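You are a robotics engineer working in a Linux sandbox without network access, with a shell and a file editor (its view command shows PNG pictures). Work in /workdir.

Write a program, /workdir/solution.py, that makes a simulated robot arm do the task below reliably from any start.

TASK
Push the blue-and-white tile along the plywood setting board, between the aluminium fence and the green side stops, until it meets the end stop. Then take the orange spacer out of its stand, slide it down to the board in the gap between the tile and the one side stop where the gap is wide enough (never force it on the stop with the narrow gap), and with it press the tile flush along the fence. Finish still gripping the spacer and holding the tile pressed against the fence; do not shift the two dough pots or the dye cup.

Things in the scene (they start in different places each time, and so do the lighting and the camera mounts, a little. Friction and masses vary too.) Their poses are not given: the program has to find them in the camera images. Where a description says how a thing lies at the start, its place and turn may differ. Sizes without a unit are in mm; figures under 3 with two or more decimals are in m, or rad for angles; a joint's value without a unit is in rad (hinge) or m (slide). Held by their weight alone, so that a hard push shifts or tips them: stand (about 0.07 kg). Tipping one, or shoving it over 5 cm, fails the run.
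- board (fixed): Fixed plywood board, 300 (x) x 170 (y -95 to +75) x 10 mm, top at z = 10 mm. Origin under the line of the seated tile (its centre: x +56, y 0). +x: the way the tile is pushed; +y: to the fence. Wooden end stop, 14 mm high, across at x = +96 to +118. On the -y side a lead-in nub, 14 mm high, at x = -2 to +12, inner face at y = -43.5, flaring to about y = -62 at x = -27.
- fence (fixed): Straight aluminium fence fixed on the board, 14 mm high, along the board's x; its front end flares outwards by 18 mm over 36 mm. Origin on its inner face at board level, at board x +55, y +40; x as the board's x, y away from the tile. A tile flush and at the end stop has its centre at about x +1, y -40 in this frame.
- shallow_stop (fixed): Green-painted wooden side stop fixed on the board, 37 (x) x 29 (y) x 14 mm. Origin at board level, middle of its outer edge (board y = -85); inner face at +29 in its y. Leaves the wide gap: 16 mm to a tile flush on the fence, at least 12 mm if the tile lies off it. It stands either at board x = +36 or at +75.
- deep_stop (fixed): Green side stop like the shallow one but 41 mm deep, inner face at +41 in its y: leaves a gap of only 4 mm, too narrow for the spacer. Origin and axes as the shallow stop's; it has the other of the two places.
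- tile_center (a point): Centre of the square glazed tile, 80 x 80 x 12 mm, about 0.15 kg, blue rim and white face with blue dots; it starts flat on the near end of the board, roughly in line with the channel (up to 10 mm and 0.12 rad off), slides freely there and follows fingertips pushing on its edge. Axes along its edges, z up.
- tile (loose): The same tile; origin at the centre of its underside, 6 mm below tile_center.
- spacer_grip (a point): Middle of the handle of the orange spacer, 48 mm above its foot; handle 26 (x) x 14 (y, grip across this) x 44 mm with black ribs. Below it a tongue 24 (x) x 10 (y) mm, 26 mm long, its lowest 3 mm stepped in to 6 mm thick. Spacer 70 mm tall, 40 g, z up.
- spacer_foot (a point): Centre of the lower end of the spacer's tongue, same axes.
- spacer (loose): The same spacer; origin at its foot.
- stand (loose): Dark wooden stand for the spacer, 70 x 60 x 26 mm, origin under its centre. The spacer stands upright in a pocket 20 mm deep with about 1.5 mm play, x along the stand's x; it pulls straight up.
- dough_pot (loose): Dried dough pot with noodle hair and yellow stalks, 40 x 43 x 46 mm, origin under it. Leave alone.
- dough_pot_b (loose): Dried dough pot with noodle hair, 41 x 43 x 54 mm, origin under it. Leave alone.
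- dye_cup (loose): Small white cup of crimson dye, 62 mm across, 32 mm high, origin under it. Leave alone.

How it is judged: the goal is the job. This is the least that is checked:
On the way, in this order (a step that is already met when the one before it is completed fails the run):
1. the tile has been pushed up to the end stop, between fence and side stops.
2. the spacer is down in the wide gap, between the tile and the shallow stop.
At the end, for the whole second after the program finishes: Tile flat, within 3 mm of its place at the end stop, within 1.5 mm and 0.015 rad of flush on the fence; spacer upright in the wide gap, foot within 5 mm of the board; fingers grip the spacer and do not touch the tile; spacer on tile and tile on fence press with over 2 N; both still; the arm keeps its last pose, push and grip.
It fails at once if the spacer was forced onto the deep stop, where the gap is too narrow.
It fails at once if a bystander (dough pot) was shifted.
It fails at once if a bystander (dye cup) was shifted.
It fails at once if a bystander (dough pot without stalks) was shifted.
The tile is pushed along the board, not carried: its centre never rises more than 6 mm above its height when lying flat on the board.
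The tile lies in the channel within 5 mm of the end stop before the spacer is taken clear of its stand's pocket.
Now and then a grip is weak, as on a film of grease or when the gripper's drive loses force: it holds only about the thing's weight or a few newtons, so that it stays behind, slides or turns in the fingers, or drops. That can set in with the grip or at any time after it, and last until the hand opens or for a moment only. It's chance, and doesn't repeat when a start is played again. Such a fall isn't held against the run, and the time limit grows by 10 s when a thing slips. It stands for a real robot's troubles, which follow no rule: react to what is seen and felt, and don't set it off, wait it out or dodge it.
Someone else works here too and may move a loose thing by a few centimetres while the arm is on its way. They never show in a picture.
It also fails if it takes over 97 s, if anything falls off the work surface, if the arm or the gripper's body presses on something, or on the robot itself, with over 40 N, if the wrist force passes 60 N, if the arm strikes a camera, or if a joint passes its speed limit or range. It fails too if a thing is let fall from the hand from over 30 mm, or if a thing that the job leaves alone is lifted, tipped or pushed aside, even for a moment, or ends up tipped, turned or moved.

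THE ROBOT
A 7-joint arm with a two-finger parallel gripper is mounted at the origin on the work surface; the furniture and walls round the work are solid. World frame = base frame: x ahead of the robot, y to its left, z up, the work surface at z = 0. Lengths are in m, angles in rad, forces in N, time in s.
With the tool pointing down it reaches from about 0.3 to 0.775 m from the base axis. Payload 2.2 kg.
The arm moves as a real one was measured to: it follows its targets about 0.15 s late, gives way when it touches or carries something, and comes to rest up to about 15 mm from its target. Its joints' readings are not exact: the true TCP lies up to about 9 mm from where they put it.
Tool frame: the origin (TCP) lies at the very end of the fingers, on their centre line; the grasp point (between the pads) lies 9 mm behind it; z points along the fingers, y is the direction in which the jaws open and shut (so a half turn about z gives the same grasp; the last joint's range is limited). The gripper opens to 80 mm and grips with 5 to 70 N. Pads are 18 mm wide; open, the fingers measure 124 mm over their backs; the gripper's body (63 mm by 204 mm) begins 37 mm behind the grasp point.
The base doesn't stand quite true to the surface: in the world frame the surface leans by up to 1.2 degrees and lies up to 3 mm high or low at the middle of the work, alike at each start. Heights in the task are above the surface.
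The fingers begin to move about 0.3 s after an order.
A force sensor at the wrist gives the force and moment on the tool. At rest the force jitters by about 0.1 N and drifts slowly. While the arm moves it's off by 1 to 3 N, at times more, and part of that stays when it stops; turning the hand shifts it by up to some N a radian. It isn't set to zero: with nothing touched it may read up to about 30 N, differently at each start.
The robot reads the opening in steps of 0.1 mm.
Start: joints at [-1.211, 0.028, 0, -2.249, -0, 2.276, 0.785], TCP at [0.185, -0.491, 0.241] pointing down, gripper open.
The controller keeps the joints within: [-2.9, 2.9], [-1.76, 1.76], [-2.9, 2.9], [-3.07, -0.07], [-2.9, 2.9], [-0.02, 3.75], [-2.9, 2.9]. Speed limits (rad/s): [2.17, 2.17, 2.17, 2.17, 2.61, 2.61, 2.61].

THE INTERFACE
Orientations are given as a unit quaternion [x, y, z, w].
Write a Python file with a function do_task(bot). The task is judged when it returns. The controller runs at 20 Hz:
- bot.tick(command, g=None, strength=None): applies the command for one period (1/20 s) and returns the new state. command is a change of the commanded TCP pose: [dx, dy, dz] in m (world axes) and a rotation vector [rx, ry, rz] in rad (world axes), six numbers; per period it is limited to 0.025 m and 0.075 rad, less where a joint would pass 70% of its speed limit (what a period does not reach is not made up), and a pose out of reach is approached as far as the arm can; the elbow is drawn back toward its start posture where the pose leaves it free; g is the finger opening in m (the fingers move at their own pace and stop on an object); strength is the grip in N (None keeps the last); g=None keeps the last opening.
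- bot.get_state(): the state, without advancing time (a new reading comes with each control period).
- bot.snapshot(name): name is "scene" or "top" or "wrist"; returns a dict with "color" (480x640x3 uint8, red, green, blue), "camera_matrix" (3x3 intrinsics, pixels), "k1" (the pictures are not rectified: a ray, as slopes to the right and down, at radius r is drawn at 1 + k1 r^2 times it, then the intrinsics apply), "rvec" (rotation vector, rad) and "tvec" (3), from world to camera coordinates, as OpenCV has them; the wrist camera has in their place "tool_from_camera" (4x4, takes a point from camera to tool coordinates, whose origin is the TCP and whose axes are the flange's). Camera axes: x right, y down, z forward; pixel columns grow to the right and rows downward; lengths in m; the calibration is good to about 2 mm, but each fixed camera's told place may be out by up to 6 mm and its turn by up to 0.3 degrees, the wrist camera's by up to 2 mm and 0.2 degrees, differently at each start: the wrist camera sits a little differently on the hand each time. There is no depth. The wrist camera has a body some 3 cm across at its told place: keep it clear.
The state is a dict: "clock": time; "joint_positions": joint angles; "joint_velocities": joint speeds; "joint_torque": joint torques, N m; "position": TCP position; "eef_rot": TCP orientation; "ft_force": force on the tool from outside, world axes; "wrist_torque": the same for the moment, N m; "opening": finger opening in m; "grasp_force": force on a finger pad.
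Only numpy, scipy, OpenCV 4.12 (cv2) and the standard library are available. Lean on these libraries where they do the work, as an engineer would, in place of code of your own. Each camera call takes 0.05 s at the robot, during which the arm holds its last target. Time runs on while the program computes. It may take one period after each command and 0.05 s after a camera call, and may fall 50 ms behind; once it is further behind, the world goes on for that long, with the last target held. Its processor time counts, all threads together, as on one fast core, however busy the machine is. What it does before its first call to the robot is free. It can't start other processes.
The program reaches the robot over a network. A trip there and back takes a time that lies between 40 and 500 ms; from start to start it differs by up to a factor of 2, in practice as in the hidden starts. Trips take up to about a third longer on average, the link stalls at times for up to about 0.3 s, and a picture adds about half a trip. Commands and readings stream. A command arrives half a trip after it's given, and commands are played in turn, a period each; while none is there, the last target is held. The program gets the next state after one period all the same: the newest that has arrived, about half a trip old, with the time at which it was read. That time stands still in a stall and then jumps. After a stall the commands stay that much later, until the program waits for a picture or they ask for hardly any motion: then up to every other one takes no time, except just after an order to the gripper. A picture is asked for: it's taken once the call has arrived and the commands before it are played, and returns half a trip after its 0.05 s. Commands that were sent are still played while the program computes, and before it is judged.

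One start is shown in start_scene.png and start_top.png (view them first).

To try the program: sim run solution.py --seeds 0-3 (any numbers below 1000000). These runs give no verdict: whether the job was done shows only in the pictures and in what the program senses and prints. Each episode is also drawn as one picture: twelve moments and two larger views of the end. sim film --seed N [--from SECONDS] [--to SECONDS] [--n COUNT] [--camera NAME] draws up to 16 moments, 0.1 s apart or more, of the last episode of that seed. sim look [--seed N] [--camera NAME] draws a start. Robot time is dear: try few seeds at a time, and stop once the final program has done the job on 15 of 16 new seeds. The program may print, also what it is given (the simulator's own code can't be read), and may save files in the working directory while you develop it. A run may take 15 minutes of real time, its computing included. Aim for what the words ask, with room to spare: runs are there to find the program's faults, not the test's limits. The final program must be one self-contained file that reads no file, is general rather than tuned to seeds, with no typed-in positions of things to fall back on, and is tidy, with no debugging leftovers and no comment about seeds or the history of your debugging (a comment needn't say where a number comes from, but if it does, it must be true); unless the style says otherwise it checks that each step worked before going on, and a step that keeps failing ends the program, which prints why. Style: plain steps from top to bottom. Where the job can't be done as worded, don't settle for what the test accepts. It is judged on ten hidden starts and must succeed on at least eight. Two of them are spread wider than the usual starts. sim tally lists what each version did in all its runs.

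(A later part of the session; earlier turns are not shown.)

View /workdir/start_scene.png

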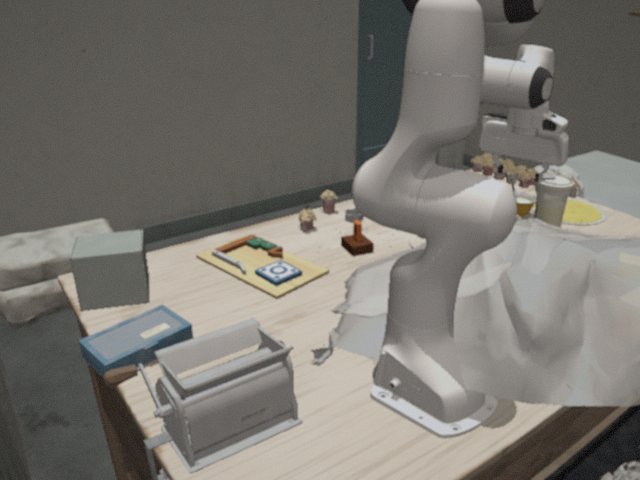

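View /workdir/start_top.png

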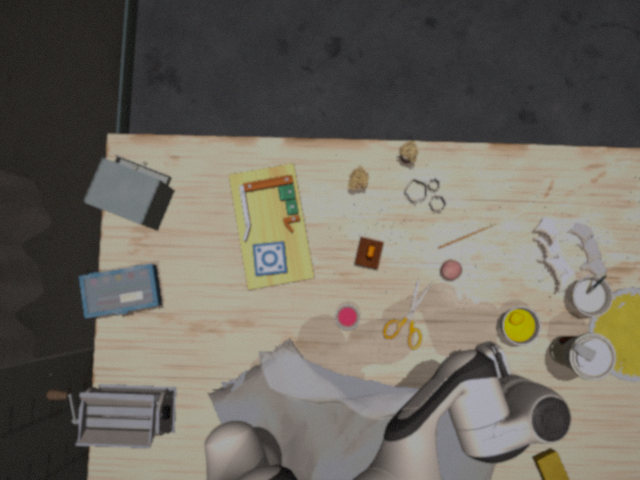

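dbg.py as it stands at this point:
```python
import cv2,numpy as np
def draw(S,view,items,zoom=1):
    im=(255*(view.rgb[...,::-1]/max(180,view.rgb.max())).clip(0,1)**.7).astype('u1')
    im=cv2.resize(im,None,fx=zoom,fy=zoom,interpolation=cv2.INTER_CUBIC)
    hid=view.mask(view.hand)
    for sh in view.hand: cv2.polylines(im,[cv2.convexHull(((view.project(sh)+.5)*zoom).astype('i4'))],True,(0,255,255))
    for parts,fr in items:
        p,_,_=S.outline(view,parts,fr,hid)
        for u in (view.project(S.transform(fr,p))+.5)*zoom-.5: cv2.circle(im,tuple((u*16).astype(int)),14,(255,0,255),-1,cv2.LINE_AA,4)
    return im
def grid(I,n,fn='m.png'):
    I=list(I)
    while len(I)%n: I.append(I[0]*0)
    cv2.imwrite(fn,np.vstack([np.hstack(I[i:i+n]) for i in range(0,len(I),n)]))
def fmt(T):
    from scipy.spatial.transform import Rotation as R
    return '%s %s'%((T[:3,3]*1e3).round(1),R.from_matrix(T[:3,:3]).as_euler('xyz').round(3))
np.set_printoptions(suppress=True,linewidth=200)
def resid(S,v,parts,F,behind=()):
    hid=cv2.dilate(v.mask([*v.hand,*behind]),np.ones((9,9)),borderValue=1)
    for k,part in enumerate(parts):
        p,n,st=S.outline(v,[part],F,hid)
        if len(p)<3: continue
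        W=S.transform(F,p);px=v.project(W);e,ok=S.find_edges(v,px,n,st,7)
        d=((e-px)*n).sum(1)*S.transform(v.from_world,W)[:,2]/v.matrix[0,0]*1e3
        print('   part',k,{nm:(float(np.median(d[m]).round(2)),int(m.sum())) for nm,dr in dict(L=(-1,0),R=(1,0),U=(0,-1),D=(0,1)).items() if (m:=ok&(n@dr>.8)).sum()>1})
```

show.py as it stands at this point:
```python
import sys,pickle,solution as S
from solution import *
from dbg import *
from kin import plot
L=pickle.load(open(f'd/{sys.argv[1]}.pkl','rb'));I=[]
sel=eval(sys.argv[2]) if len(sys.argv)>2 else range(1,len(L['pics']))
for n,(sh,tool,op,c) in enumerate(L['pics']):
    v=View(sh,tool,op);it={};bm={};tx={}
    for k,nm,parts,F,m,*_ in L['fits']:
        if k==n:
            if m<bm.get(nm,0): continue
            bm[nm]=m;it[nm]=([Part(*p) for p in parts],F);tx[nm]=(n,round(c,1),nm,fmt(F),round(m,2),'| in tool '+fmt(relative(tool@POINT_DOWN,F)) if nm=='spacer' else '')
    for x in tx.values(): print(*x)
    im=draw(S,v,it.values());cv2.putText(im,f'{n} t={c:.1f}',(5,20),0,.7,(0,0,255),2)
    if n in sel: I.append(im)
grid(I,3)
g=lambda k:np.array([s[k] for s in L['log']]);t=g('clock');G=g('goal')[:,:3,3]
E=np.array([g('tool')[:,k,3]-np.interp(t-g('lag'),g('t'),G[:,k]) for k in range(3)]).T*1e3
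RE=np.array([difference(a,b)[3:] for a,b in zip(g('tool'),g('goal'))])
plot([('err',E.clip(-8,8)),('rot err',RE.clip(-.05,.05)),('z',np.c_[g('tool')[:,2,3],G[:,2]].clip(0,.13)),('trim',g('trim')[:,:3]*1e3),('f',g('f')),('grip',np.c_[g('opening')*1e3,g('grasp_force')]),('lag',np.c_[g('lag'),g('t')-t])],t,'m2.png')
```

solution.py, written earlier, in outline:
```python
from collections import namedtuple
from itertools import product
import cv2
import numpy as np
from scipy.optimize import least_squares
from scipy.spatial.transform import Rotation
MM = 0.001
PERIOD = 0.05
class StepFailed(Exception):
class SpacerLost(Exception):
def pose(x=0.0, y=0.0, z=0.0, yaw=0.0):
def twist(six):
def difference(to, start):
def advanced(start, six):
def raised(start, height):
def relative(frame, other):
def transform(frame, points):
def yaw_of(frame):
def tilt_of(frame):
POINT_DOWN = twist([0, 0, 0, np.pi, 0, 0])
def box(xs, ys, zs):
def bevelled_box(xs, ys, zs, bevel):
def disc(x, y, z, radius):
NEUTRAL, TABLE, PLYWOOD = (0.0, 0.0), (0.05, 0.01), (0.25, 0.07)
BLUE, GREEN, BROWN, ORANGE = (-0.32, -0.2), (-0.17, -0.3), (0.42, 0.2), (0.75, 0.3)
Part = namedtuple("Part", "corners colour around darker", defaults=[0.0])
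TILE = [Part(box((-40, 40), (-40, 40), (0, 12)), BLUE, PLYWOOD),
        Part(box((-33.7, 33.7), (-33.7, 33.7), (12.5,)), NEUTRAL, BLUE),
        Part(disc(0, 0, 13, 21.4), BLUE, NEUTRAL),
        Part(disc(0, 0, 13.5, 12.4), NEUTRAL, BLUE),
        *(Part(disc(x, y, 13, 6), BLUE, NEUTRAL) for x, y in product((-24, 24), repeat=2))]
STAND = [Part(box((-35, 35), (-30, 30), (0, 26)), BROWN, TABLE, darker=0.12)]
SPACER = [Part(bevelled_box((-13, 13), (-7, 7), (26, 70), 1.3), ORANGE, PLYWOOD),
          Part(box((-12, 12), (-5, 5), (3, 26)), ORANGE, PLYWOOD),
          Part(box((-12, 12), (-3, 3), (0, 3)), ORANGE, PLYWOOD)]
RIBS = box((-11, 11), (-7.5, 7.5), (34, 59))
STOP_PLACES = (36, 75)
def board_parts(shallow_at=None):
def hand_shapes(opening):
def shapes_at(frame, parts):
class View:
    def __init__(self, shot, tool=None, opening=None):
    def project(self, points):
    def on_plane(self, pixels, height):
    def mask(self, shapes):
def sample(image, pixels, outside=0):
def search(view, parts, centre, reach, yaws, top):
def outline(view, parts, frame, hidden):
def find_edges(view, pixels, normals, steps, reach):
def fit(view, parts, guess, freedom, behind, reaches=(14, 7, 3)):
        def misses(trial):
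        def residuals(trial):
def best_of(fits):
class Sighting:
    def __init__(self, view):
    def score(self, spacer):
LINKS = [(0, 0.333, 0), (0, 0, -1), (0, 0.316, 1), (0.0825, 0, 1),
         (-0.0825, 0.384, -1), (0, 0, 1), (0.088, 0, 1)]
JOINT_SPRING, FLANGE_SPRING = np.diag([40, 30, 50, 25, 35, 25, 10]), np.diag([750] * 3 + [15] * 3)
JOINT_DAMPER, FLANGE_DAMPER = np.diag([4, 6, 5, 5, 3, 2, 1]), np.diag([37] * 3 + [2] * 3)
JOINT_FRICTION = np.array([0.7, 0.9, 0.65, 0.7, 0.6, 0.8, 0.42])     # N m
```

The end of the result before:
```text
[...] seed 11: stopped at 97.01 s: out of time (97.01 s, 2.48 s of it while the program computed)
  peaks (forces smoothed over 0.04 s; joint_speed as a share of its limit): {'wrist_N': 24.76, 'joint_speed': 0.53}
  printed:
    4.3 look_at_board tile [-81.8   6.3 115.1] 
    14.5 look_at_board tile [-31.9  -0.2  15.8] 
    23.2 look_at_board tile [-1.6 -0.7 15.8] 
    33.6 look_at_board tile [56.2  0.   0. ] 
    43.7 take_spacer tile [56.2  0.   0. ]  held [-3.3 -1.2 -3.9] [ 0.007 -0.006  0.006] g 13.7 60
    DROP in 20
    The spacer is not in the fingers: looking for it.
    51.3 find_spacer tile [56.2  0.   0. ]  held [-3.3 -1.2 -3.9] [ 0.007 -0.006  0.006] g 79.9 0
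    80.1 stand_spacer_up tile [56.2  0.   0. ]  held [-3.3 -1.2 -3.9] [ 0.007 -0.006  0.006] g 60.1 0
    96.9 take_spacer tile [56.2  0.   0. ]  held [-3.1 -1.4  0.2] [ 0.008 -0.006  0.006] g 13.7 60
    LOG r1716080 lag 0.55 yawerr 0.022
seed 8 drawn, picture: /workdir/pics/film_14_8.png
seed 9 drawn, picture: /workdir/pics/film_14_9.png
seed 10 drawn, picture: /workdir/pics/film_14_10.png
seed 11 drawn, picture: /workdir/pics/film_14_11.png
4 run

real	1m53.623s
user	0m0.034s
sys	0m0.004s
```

```bash
cd /workdir; cat > t12.py <<'E'
import sys,pickle
from solution import *
from dbg import *
L=pickle.load(open(f'd/{sys.argv[1]}.pkl','rb'));B=[f[3] for f in L['fits'] if f[1]=='board' and f[0]==2][0];print(fmt(B))
for s in L['log'][::3]:
    if float(sys.argv[2])<s['clock']<float(sys.argv[3]): print(round(s['clock'],2),fmt(relative(B,s['tool']@POINT_DOWN)),(s['f']@B[:3,:3]).round(1),s['wrist_torque'].round(2))
E
python3 t12.py r1717213 10 13.3; python3 t12.py r1716080 9.5 12;  python3 t12.py r1716080 18.5 21; python3 show.py r1715578 "range(6,30)" | grep spacer; cp m.png a.png; python3 show.py r1717213 "[3,4,5]+list(range(11,30))"
```

View /workdir/m.png

View /workdir/m2.png

View /workdir/a.png

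```text
[513.4  57.5  14.7] [-0.012  0.005  0.141]
10.12 [-130.9   -1.9    6.9] [ 0.001 -0.004 -0.07 ] [-0.7 -0.   0.3] [ 0.05 -0.05  0.04]
10.26 [-126.8   -3.2    6.8] [ 0.002 -0.002 -0.07 ] [-0.  -0.   0.8] [0.06 0.01 0.07]
10.39 [-127.6   -3.2    5.7] [ 0.002  0.001 -0.07 ] [-0.  -0.2  0. ] [ 0.02 -0.03  0.06]
10.56 [-126.1   -2.9    6.2] [ 0.003 -0.001 -0.068] [-0.5 -0.  -0.1] [0.01 0.05 0.04]
10.72 [-123.4   -3.     6.3] [ 0.003 -0.002 -0.063] [-0.9 -0.3 -0.5] [0.01 0.06 0.04]
10.83 [-119.6   -3.1    6.4] [ 0.003 -0.002 -0.057] [-0.8 -0.2 -0.3] [0.01 0.06 0.03]
11.01 [-112.    -3.2    6.3] [ 0.002 -0.002 -0.046] [-0.8 -0.3 -0.1] [0.01 0.05 0.04]
11.14 [-105.6   -3.2    6.2] [ 0.001 -0.002 -0.036] [-0.9  0.1  0.4] [0.02 0.05 0.04]
11.3 [-98.6  -3.2   6.1] [-0.    -0.002 -0.024] [-0.6 -0.2  0.3] [0.02 0.05 0.04]
11.46 [-93.   -3.2   6.1] [-0.001 -0.002 -0.015] [-0.7 -0.4  0.6] [0.01 0.07 0.04]
11.57 [-90.2  -3.1   6.1] [-0.001 -0.002 -0.011] [-0.8 -0.5  0.7] [0.01 0.08 0.04]
11.76 [-88.3  -2.8   6.1] [-0.    -0.002 -0.01 ] [-0.9 -0.4  0.3] [-0.03  0.05  0.04]
11.92 [-88.   -2.4   6.1] [ 0.001 -0.002 -0.01 ] [-0.8 -0.7  0.2] [-0.05  0.01  0.03]
12.06 [-87.4  -1.4   6.2] [ 0.001 -0.002 -0.009] [-0.8 -0.7 -0.1] [-0.04  0.03  0.03]
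12.12 [-86.8  -0.9   6.2] [ 0.001 -0.002 -0.009] [-0.9 -0.5 -0.3] [-0.04  0.05  0.03]
12.36 [-82.4   0.7   6.2] [ 0.001  0.001 -0.009] [-3.4 -1.5  2.3] [-0.57  0.79 -0.08]
12.49 [-81.8  -0.1   6.3] [ 0.     0.009 -0.011] [-6.2 -1.9  3.8] [-0.53  1.2   0.02]
12.66 [-81.1  -0.6   6.5] [-0.001  0.021 -0.008] [-11.3  -2.7   5.1] [-0.85  2.43  0.16]
12.81 [-80.4  -1.2   6.7] [-0.002  0.039 -0.003] [-18.5  -4.    7.7] [-1.23  3.87  0.32]
12.95 [-80.8  -1.7   6.5] [-0.003  0.056  0.001] [-13.3  -3.6   9.2] [-0.74  1.61  0.26]
13.11 [-84.5   1.2   5.2] [0.002 0.023 0.002] [ 0.1 -0.2  0.2] [ 0.07 -0.13  0.05]
13.27 [-90.9   3.1   6. ] [0.004 0.004 0.003] [-1.  -0.3  0. ] [0.04 0.   0.05]
[516.9 -73.4  14.4] [-0.017 -0.001 -0.232]
9.58 [-123.7    0.9    6.3] [ 0.005 -0.002  0.074] [-0.5 -0.1 -0. ] [0.08 0.09 0.03]
9.71 [-119.1    1.1    6.3] [ 0.006 -0.002  0.063] [-0.3 -0.   0. ] [0.07 0.09 0.03]
9.86 [-112.3    0.6    6.3] [ 0.007 -0.001  0.049] [-0.6 -0.2  0.5] [0.07 0.08 0.03]
10.03 [-104.    -0.     6.2] [ 0.007 -0.001  0.033] [-0.4  0.1  0.6] [0.06 0.09 0.03]
10.18 [-97.8  -0.4   6.1] [ 0.007 -0.     0.019] [-0.2  0.1  0.9] [0.08 0.09 0.03]
10.32 [-92.6  -1.1   6. ] [ 0.006 -0.     0.006] [-0.2 -0.1  0.8] [0.09 0.09 0.03]
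10.48 [-89.2  -1.7   5.9] [ 0.004 -0.001 -0.002] [-0.4  0.2  0.8] [0.1  0.08 0.03]
10.63 [-87.9  -1.9   5.9] [ 0.001 -0.001 -0.005] [-0.3  0.   0.6] [0.07 0.08 0.03]
10.75 [-87.8  -1.8   5.8] [ 0.    -0.001 -0.005] [-0.3 -0.2  0.4] [0.03 0.09 0.01]
10.91 [-87.5  -1.6   5.9] [-0.001 -0.001 -0.004] [-0.4 -0.2  0.2] [0.06 0.09 0.02]
11.04 [-86.1  -1.3   6.1] [-0.001 -0.002 -0.004] [-0.4 -0.1  0.3] [0.08 0.1  0.02]
11.23 [-81.2  -1.    6.3] [-0.002 -0.002 -0.004] [-0.7 -0.2  0.2] [0.08 0.1  0.02]
11.37 [-79.1  -1.2   6.2] [-0.004  0.006 -0.005] [-6.3 -0.6  5. ] [0.34 1.38 0.13]
11.53 [-78.4  -1.8   6.5] [-0.007  0.023 -0.001] [-12.2  -1.5   5.9] [0.49 2.75 0.26]
11.68 [-77.7  -2.4   6.7] [-0.01   0.041  0.004] [-18.7  -2.8   8.4] [0.61 4.21 0.37]
11.82 [-78.2  -3.    6.5] [-0.012  0.058  0.008] [-14.   -2.6  10. ] [0.22 1.69 0.19]
11.97 [-81.6  -2.2   5.3] [-0.003  0.023  0.005] [0.2 0.2 0.4] [ 0.04 -0.06  0.03]
[516.9 -73.4  14.4] [-0.017 -0.001 -0.232]
18.57 [-89.6  -2.7   5. ] [ 0.005 -0.003  0.009] [-0.  -0.1  0.3] [0.05 0.02 0.03]
18.73 [-89.6  -2.7   5. ] [ 0.005 -0.003  0.009] [-0.  -0.   0.4] [0.04 0.03 0.02]
18.87 [-89.2  -2.6   5.2] [ 0.005 -0.003  0.009] [-0.2 -0.2  0.4] [0.05 0.08 0.02]
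19.02 [-83.8  -2.1   6.2] [ 0.006 -0.008  0.009] [-0.4 -0.   0.5] [0.05 0.02 0.02]
19.17 [-80.2  -1.9   5.6] [ 0.005 -0.006  0.01 ] [0.  0.1 0.5] [ 0.04 -0.    0.03]
19.32 [-80.6  -1.9   4.5] [ 0.005 -0.004  0.012] [-0.2 -0.   0.3] [0.06 0.05 0.02]
19.48 [-79.3  -1.8   5.1] [ 0.005 -0.006  0.012] [-0.3  0.1  0.2] [0.05 0.04 0.02]
19.62 [-78.5  -1.8   5.3] [ 0.004 -0.002  0.014] [-2.6 -0.5  1.3] [0.15 0.71 0.08]
19.77 [-78.1  -1.9   5.4] [0.003 0.007 0.015] [-6.6 -1.2  3.2] [0.28 1.61 0.15]
19.92 [-77.5  -2.4   5.6] [0.001 0.021 0.018] [-12.   -1.8   5.3] [0.49 2.86 0.31]
20.06 [-76.5  -3.1   5.9] [-0.002  0.037  0.02 ] [-11.5  -1.7   2.9] [ 0.18  0.48 -0.04]
20.21 [-51.6  -1.4   9.8] [0.001 0.005 0.017] [5.5 0.2 2.4] [-0.07 -0.73  0.07]
20.34 [-69.4  -2.7   2.1] [0.002 0.01  0.017] [ 0.2 -0.4  0.6] [0.02 0.16 0.1 ]
20.52 [-86.8  -2.6   4.7] [ 0.005 -0.001  0.014] [-1.2 -0.2  0.2] [0.07 0.13 0.02]
20.68 [-87.6  -1.6   8.3] [ 0.004 -0.007  0.014] [ 0.1 -0.2  0.7] [ 0.05 -0.03  0.03]
20.82 [-87.   -1.7   9.9] [ 0.003 -0.008  0.013] [-0.4 -0.1 -0.6] [0.05 0.05 0.03]
20.97 [-85.3  -1.9  22.1] [ 0.002 -0.008  0.013] [-0.2  0.   0. ] [0.04 0.01 0.03]
4 23.3 spacer [ 594.8 -216.3    9.9] [-0.026  0.018  0.359] 10 | in tool [   6.8   -8.  -115.5] [-0.02   0.024  0.044]
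5 25.1 spacer [ 594.1 -215.3   10.1] [-0.014  0.017  0.322] 10 | in tool [  2.7   2.3 -81.7] [-0.009  0.02  -0.036]
6 34.3 spacer [ 593.1 -214.7   21.8] [-0.002  0.022  0.326] 10 | in tool [ -2.5   0.8 -35.8] [-0.001  0.023  0.002]
7 40.2 spacer [617.1 -46.3  22.7] [ 1.574  0.009 -2.675] 10 | in tool [  24.2   89.3 -197.3] [ 1.57   0.007 -2.67 ]
8 42.8 spacer [616.7 -45.3  31.2] [ 1.601 -0.107 -2.674] 10 | in tool [ 38.7 -37.6 -81.8] [ 1.6   -0.107 -2.676]
9 73.0 spacer [469.7   8.2  10.5] [1.354 0.339 2.495] 10 | in tool [  -5.     4.4 -122. ] [1.36  0.343 2.692]
10 77.5 spacer [495.7   0.6  50.6] [0.778 0.058 1.512] 10 | in tool [ -98.9  134.7 -169. ] [0.779 0.058 1.532]
11 80.0 spacer [471.9   5.2  17.9] [ 1.626 -0.131  2.647] 10 | in tool [ -34.2    5.3 -155.9] [ 1.626 -0.131  2.655]
0 0.3 board [512.4  59.2  10. ] [0.    0.    0.135] 0.94 
0 0.3 stand [ 591.8 -268.8    0. ] [0.    0.    0.404] 1.0 
1 4.6 board [512.   53.8  14.8] [-0.014  0.009  0.163] 0.92 
1 4.6 tile [435.4  37.1  15. ] [-0.015  0.008  0.11 ] 1.0 
2 7.0 board [513.4  57.5  14.7] [-0.012  0.005  0.141] 1.0 
2 7.0 tile [437.1  42.2  14.7] [-0.013  0.004  0.084] 0.96 
3 15.7 board [515.   54.9  14.1] [-0.008 -0.     0.134] 0.93 
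3 15.7 tile [482.9  50.8  13.4] [-0.008 -0.     0.143] 1.0 
4 17.9 board [513.5  56.   15. ] [-0.004 -0.001  0.137] 0.82 
4 17.9 tile [481.5  52.1  14.1] [-0.004 -0.001  0.144] 0.96 
5 24.2 board [515.1  54.7  14.1] [-0.01  -0.001  0.135] 0.93 
5 24.2 tile [508.9  53.9  13.6] [-0.01  -0.001  0.136] 1.0 
6 26.3 board [513.   56.   14.4] [-0.009 -0.001  0.136] 0.74 
6 26.3 tile [507.1  55.2  13.8] [-0.009 -0.001  0.137] 0.96 
7 34.5 board [514.7  54.5  13.7] [-0.011  0.     0.134] 0.94 
7 34.5 tile [570.4  62.2  13.6] [-0.011  0.     0.135] 1.0 
8 37.5 stand [ 592.5 -277.7    6.6] [-0.006  0.003  0.399] 10 
8 37.5 spacer [ 592.9 -278.5   12.6] [-0.033  0.021  0.451] 10 | in tool [   2.6   -7.8 -112. ] [-0.029  0.019  0.052]
9 39.0 stand [ 592.3 -277.3    6.7] [-0.011  0.006  0.399] 10 
9 39.0 spacer [ 592.5 -277.7   12.7] [-0.03   0.021  0.431] 10 | in tool [  2.5   0.8 -82.5] [-0.03   0.028 -0.017]
10 43.0 spacer [ 590.8 -279.3   21.5] [0.002 0.01  0.436] 10 | in tool [ -4.   -1.6 -38.9] [0.    0.014 0.004]
11 48.2 spacer [612.6 -89.1  92.6] [0.113 0.107 1.656] 10 | in tool [  29.4   42.  -128.8] [0.113 0.098 1.661]
12 50.0 spacer [596.7 -91.1   7.1] [ 1.505  0.053 -3.025] 10 | in tool [  -2.1   -6.2 -218.5] [ 1.505  0.05  -3.028]
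13 86.2 spacer [346.5  32.6 -62.8] [0.883 0.043 1.65 ] 10 | in tool [ -67.2   14.4 -195.4] [0.897 0.045 1.525]
14 90.5 spacer [346.5  32.6 -62.8] [0.883 0.043 1.65 ] 9 | in tool [-242.2  164.8 -277.4] [0.888 0.031 1.661]
15 92.6 spacer [346.5  32.6 -62.8] [0.883 0.043 1.65 ] 9 | in tool [-239.7   16.6 -282.1] [0.887 0.041 1.652]
16 95.4 spacer [385.9  83.5  19.4] [1.551 0.059 0.65 ] 10 | in tool [-201.4  360.3 -196.6] [1.56  0.058 0.661]
17 98.3 spacer [420.   36.4   4.5] [-0.032 -0.024  0.129] 10 | in tool [  27.7  -10.6 -107.7] [-0.022 -0.02   0.122]
18 100.0 spacer [345.4  23.6 -61.3] [ 0.853 -0.035  1.761] 10 | in tool [ -68.5   -5.  -186.7] [ 0.855 -0.036  1.635]
19 104.1 spacer [345.4  23.6 -61.3] [ 0.853 -0.035  1.761] 9 | in tool [-240.9  153.5 -278. ] [ 0.853 -0.039  1.768]
20 106.2 spacer [345.4  23.6 -61.3] [ 0.853 -0.035  1.761] 9 | in tool [-239.6    6.4 -281.5] [ 0.855 -0.032  1.76 ]
```

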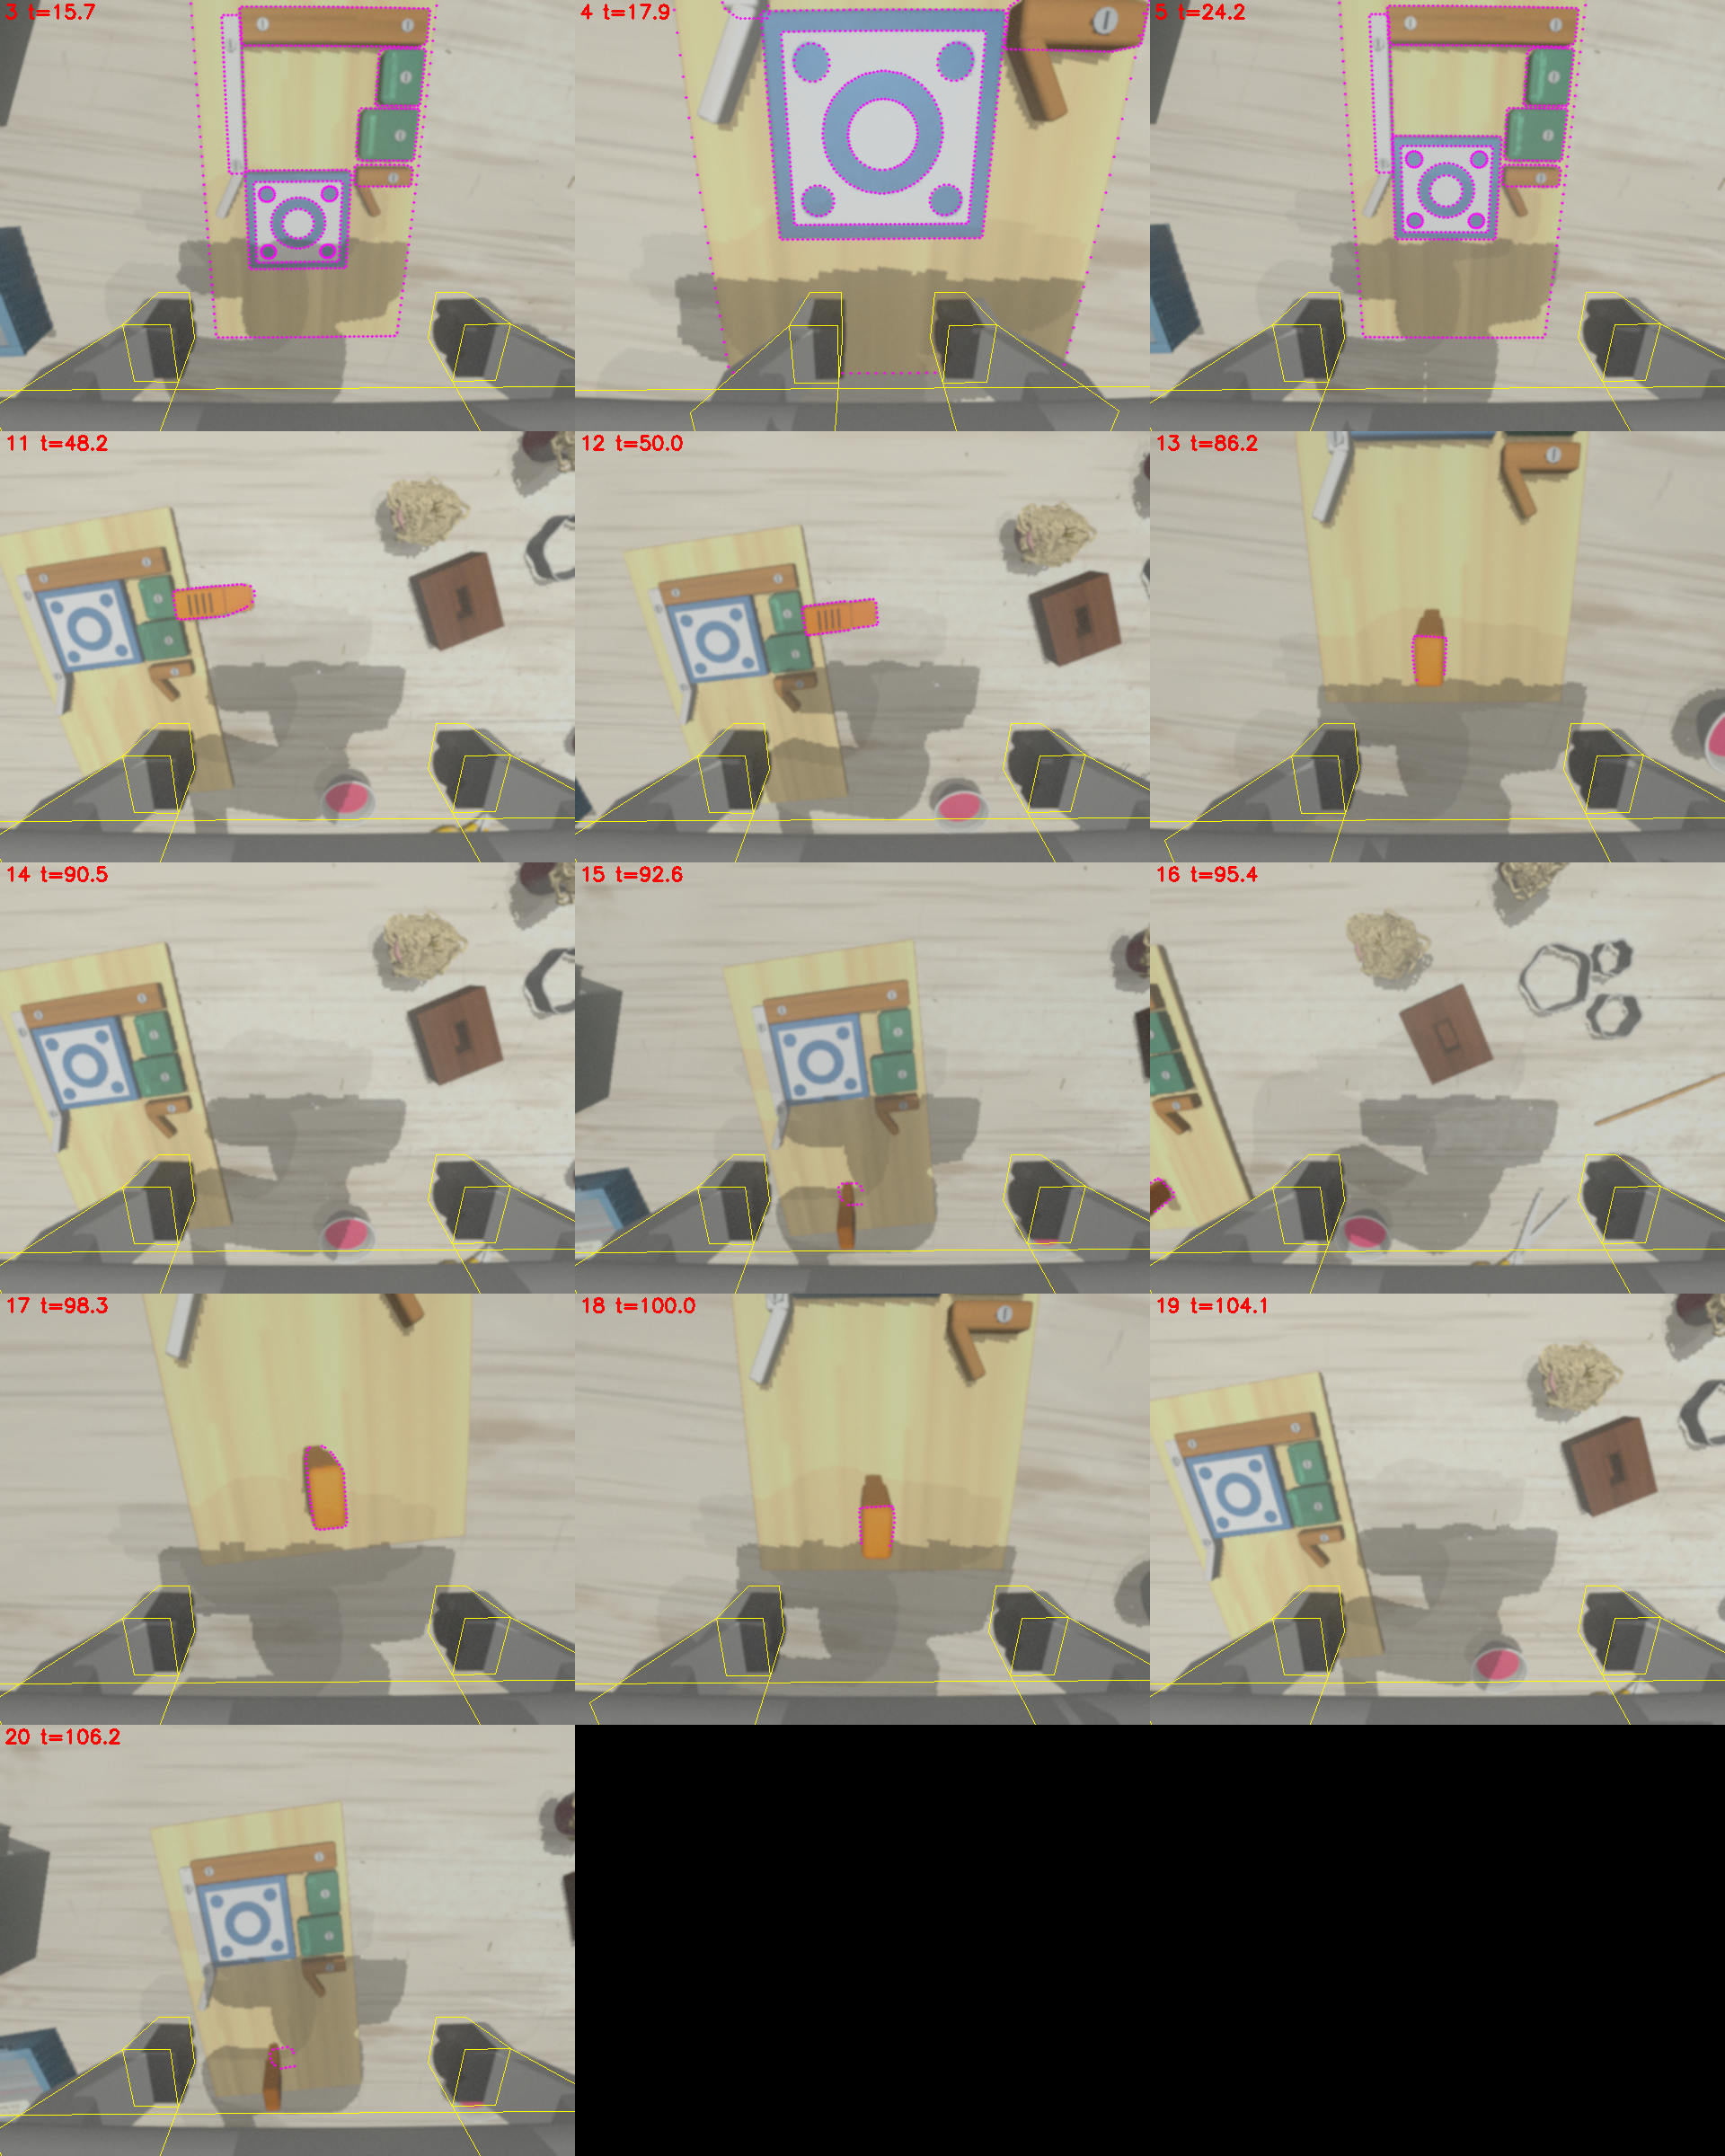

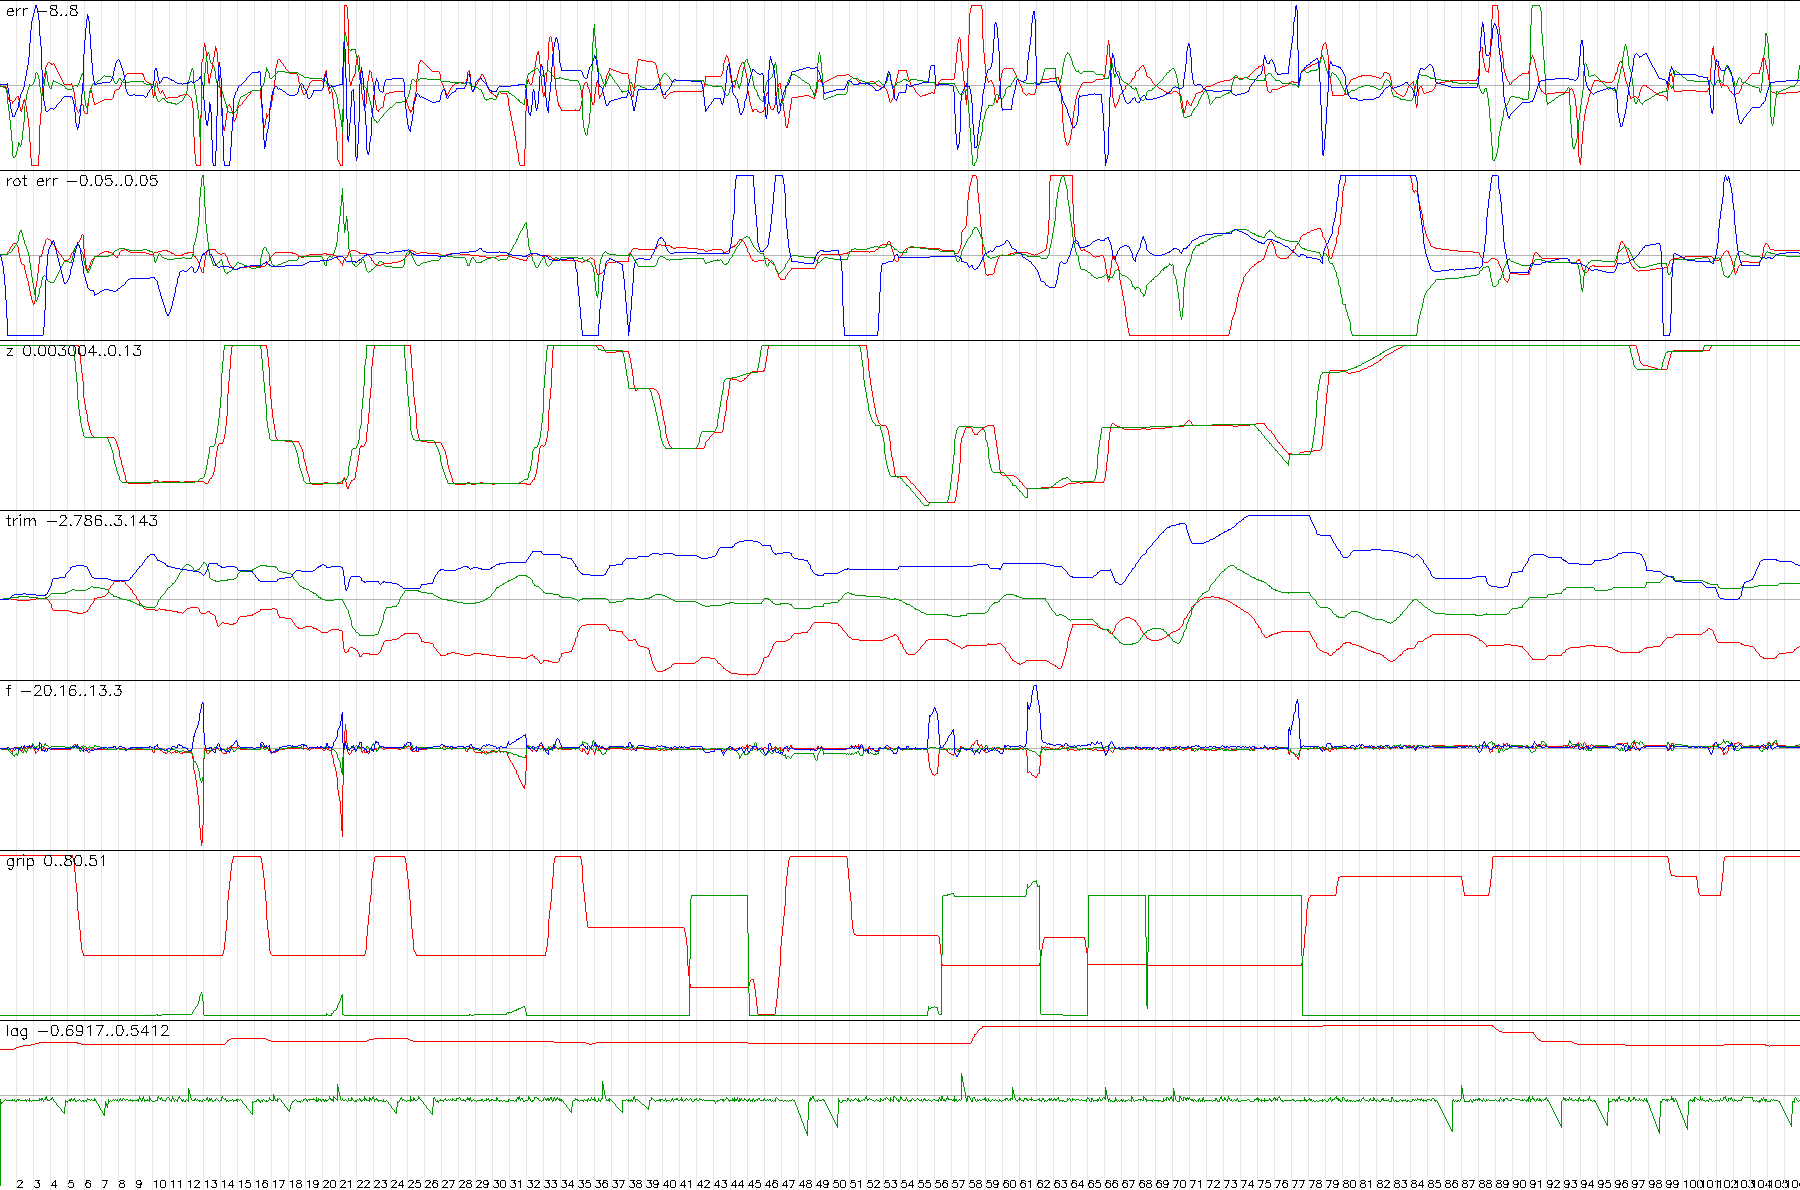

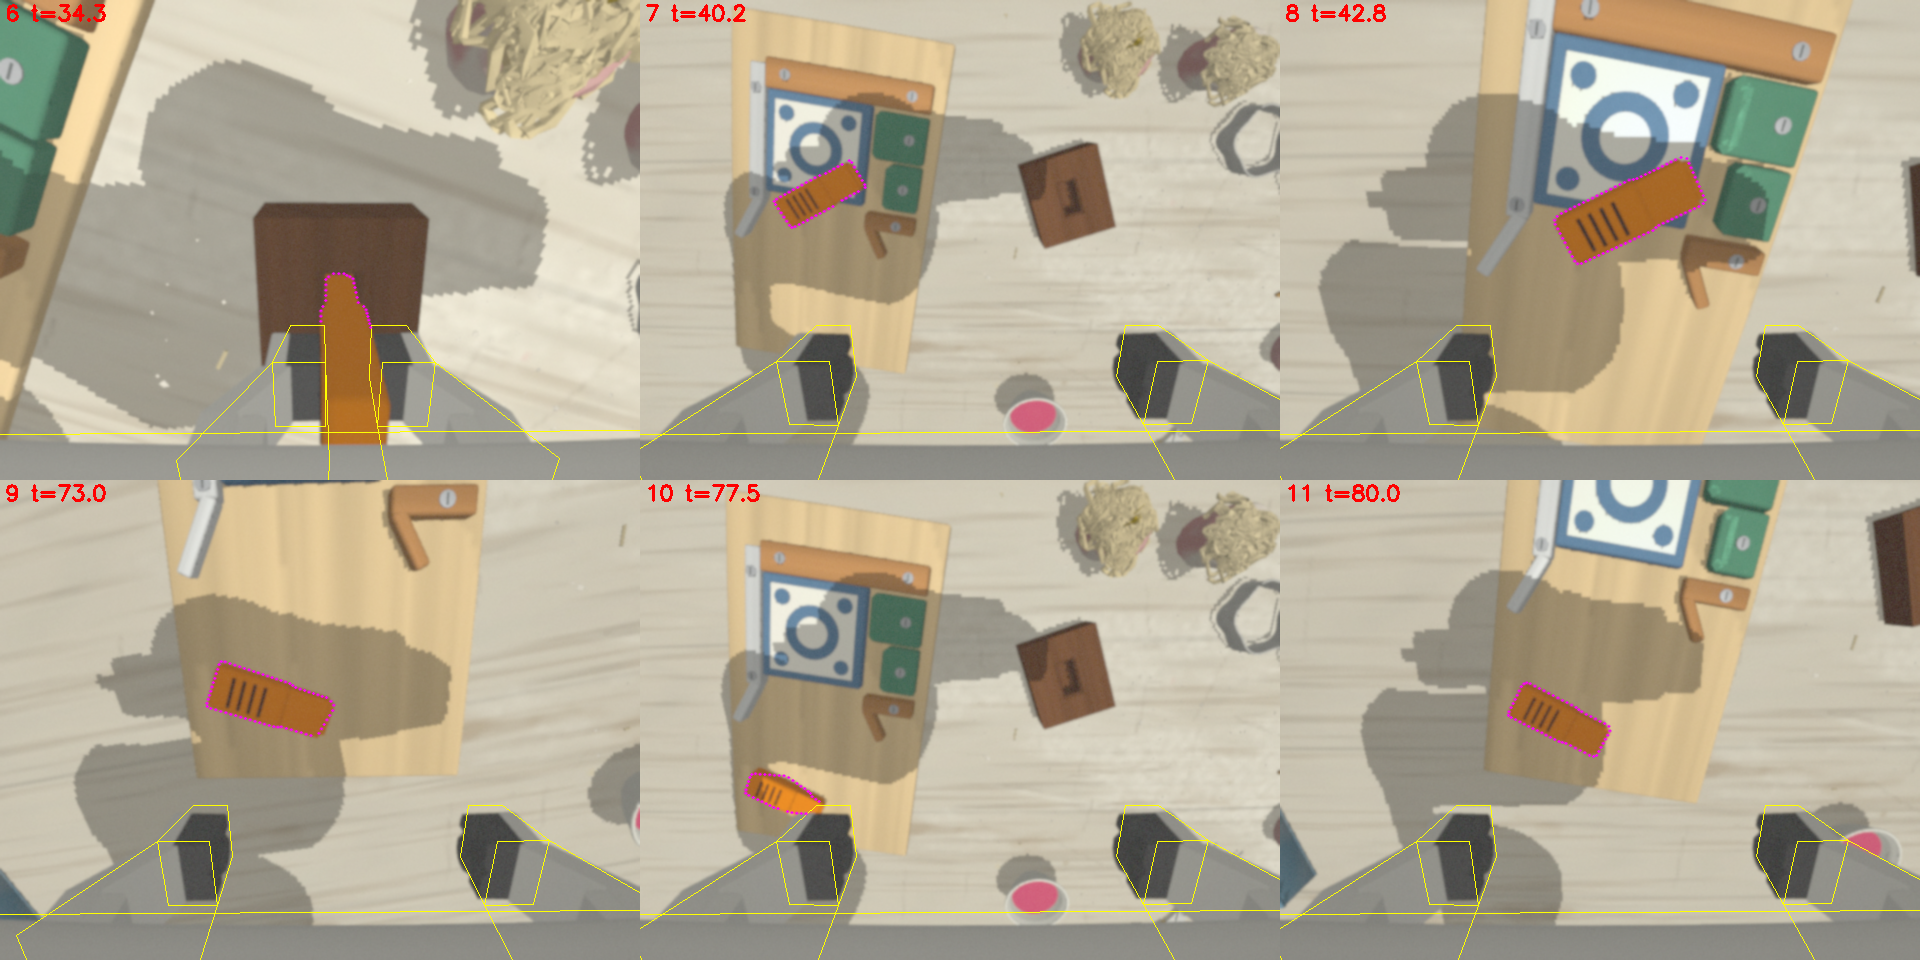

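```bash
cd /workdir; cat > t13.py <<'E'
import pickle
from solution import *
from dbg import *
L=pickle.load(open('d/r1717213.pkl','rb'));v=View(*L['pics'][13][:3])
for n,(x,y) in dict(top=(312,255),side=(313,217),tongue=(313,203),nub=(425,30),nub2=(407,60),board=(250,150),bsh=(250,290)).items(): print(n,v.colour[y-2:y+3,x-2:x+3].mean((0,1)).round(2))
for r in ('r1716197','r1717213','r1715578','r1716080'):
  L=pickle.load(open(f'd/{r}.pkl','rb'));B=[f[3] for f in L['fits'] if f[1]=='board' and f[0]==3][0];g=L['log'];print(r)
  for i in range(5,len(g)-9):
    a,b=g[i-1],g[i]
    if tilt_of(a['tool']@POINT_DOWN)>.4 and (a['grasp_force']>30)!=(b['grasp_force']>30):
        for s in (g[i-4],g[i+8]): print(round(s['clock'],1),fmt(relative(B,s['tool']@np.linalg.inv(GRASP))),s['f'].round(1),round(s['opening']*1e3,1),round(s['grasp_force']))
E
python3 t13.py; sim film --seed 10 --from 66 --to 70.5 --n 16 --camera wrist
```

```text
top [0.67 0.24]
side [0.46 0.19]
tongue [0.44 0.18]
nub [0.46 0.19]
nub2 [0.43 0.17]
board [0.2  0.01]
bsh [0.23 0.06]
r1716197
49.2 [-98.9 -14.   14.2] [-0.006  0.597  1.568] [-0.1  0.1  0.4] 39.5 0
49.8 [-98.7 -14.8  14.2] [-0.011  0.603  1.569] [-0.3  0.5  1. ] 25.4 60
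50.3 [-98.2 -15.1  16.1] [-0.01   0.603  1.569] [-0.4  0.1 -0.8] 25.4 60
50.9 [-100.9  -14.8   59.7] [-0.014  0.597  1.553] [0.1 0.  0. ] 25.9 5
57.7 [-100.5  -12.7   36.7] [ 0.025 -1.002  1.556] [-0.2 -0.3  1.1] 25.9 5
58.3 [-99.4 -13.3  34.1] [ 0.017 -1.004  1.557] [-0.9 -0.2  2.3] 25.4 60
58.5 [-98.7 -13.2  34.4] [ 0.013 -1.003  1.56 ] [-0.5 -0.1  0.5] 25.4 60
59.1 [-95.7 -12.6  39.1] [-0.006 -1.003  1.577] [ 0.2 -0.1  0.1] 59.2 0
r1717213
64.9 [-100.   -14.    13.7] [-0.011  0.601  1.569] [-0.1 -0.1  0.7] 36.9 0
65.5 [-99.8 -14.2  13.7] [-0.017  0.606  1.57 ] [-0.3  0.2  1.1] 25.4 60
68.2 [-98.6 -16.8  57.2] [-0.009  0.506  1.577] [-0.1  0.1  0.2] 25.4 60
68.8 [-100.   -15.5   57.6] [0.005 0.378 1.572] [ 0.1 -0.1 -0. ] 25.1 60
68.4 [-99.  -16.5  57.3] [-0.007  0.482  1.577] [-0.1  0.2  0.1] 25.4 60
69.0 [-100.3  -15.2   57.8] [0.007 0.34  1.573] [ 0.1  0.1 -0. ] 25.1 60
77.4 [-99.5 -14.9  34.7] [ 0.011 -0.978  1.561] [-1.2 -0.5  3.8] 25.1 60
78.0 [-98.1 -13.8  36.5] [ 0.003 -0.983  1.567] [-0.1  0.   0.4] 59.2 0
r1715578
59.5 [-99.6 -15.7  16.7] [ 0.013 -0.611  1.574] [-0.1  0.2  0.5] 39.5 0
60.0 [-99.4 -15.2  16.4] [ 0.012 -0.615  1.572] [-0.3 -0.3  2.1] 25.4 60
67.7 [-99.3 -17.4  44.9] [-0.037  1.023  1.547] [-0.4  0.3 -0.3] 25.4 60
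68.3 [-97.2 -17.2  49.1] [-0.055  1.013  1.522] [-0.3  0.   0.4] 59.6 0
92.6 [-100.6  -13.2   15.1] [-0.007  0.597  1.564] [-0.2 -0.1  0.9] 39.5 0
93.3 [-99.9 -14.6  15.3] [-0.012  0.602  1.563] [-0.3 -0.   0.4] 25.5 60
r1716080
65.8 [-99.3 -14.1  14.1] [-0.008  0.601  1.566] [-0.2  0.2  0.7] 38.5 0
66.4 [-99.  -14.6  14.2] [-0.012  0.604  1.566] [-0.6  0.6  1.8] 25.5 60
78.7 [-100.7  -12.9   40.2] [ 0.019 -1.011  1.564] [-1.5 -0.5  4.5] 25.5 60
79.3 [-97.8 -11.7  44.2] [-0.001 -1.007  1.586] [-0.   0.   0.3] 59.4 0
picture: /workdir/pics/part_0_10.png
```

View /workdir/pics/part_0_10.png

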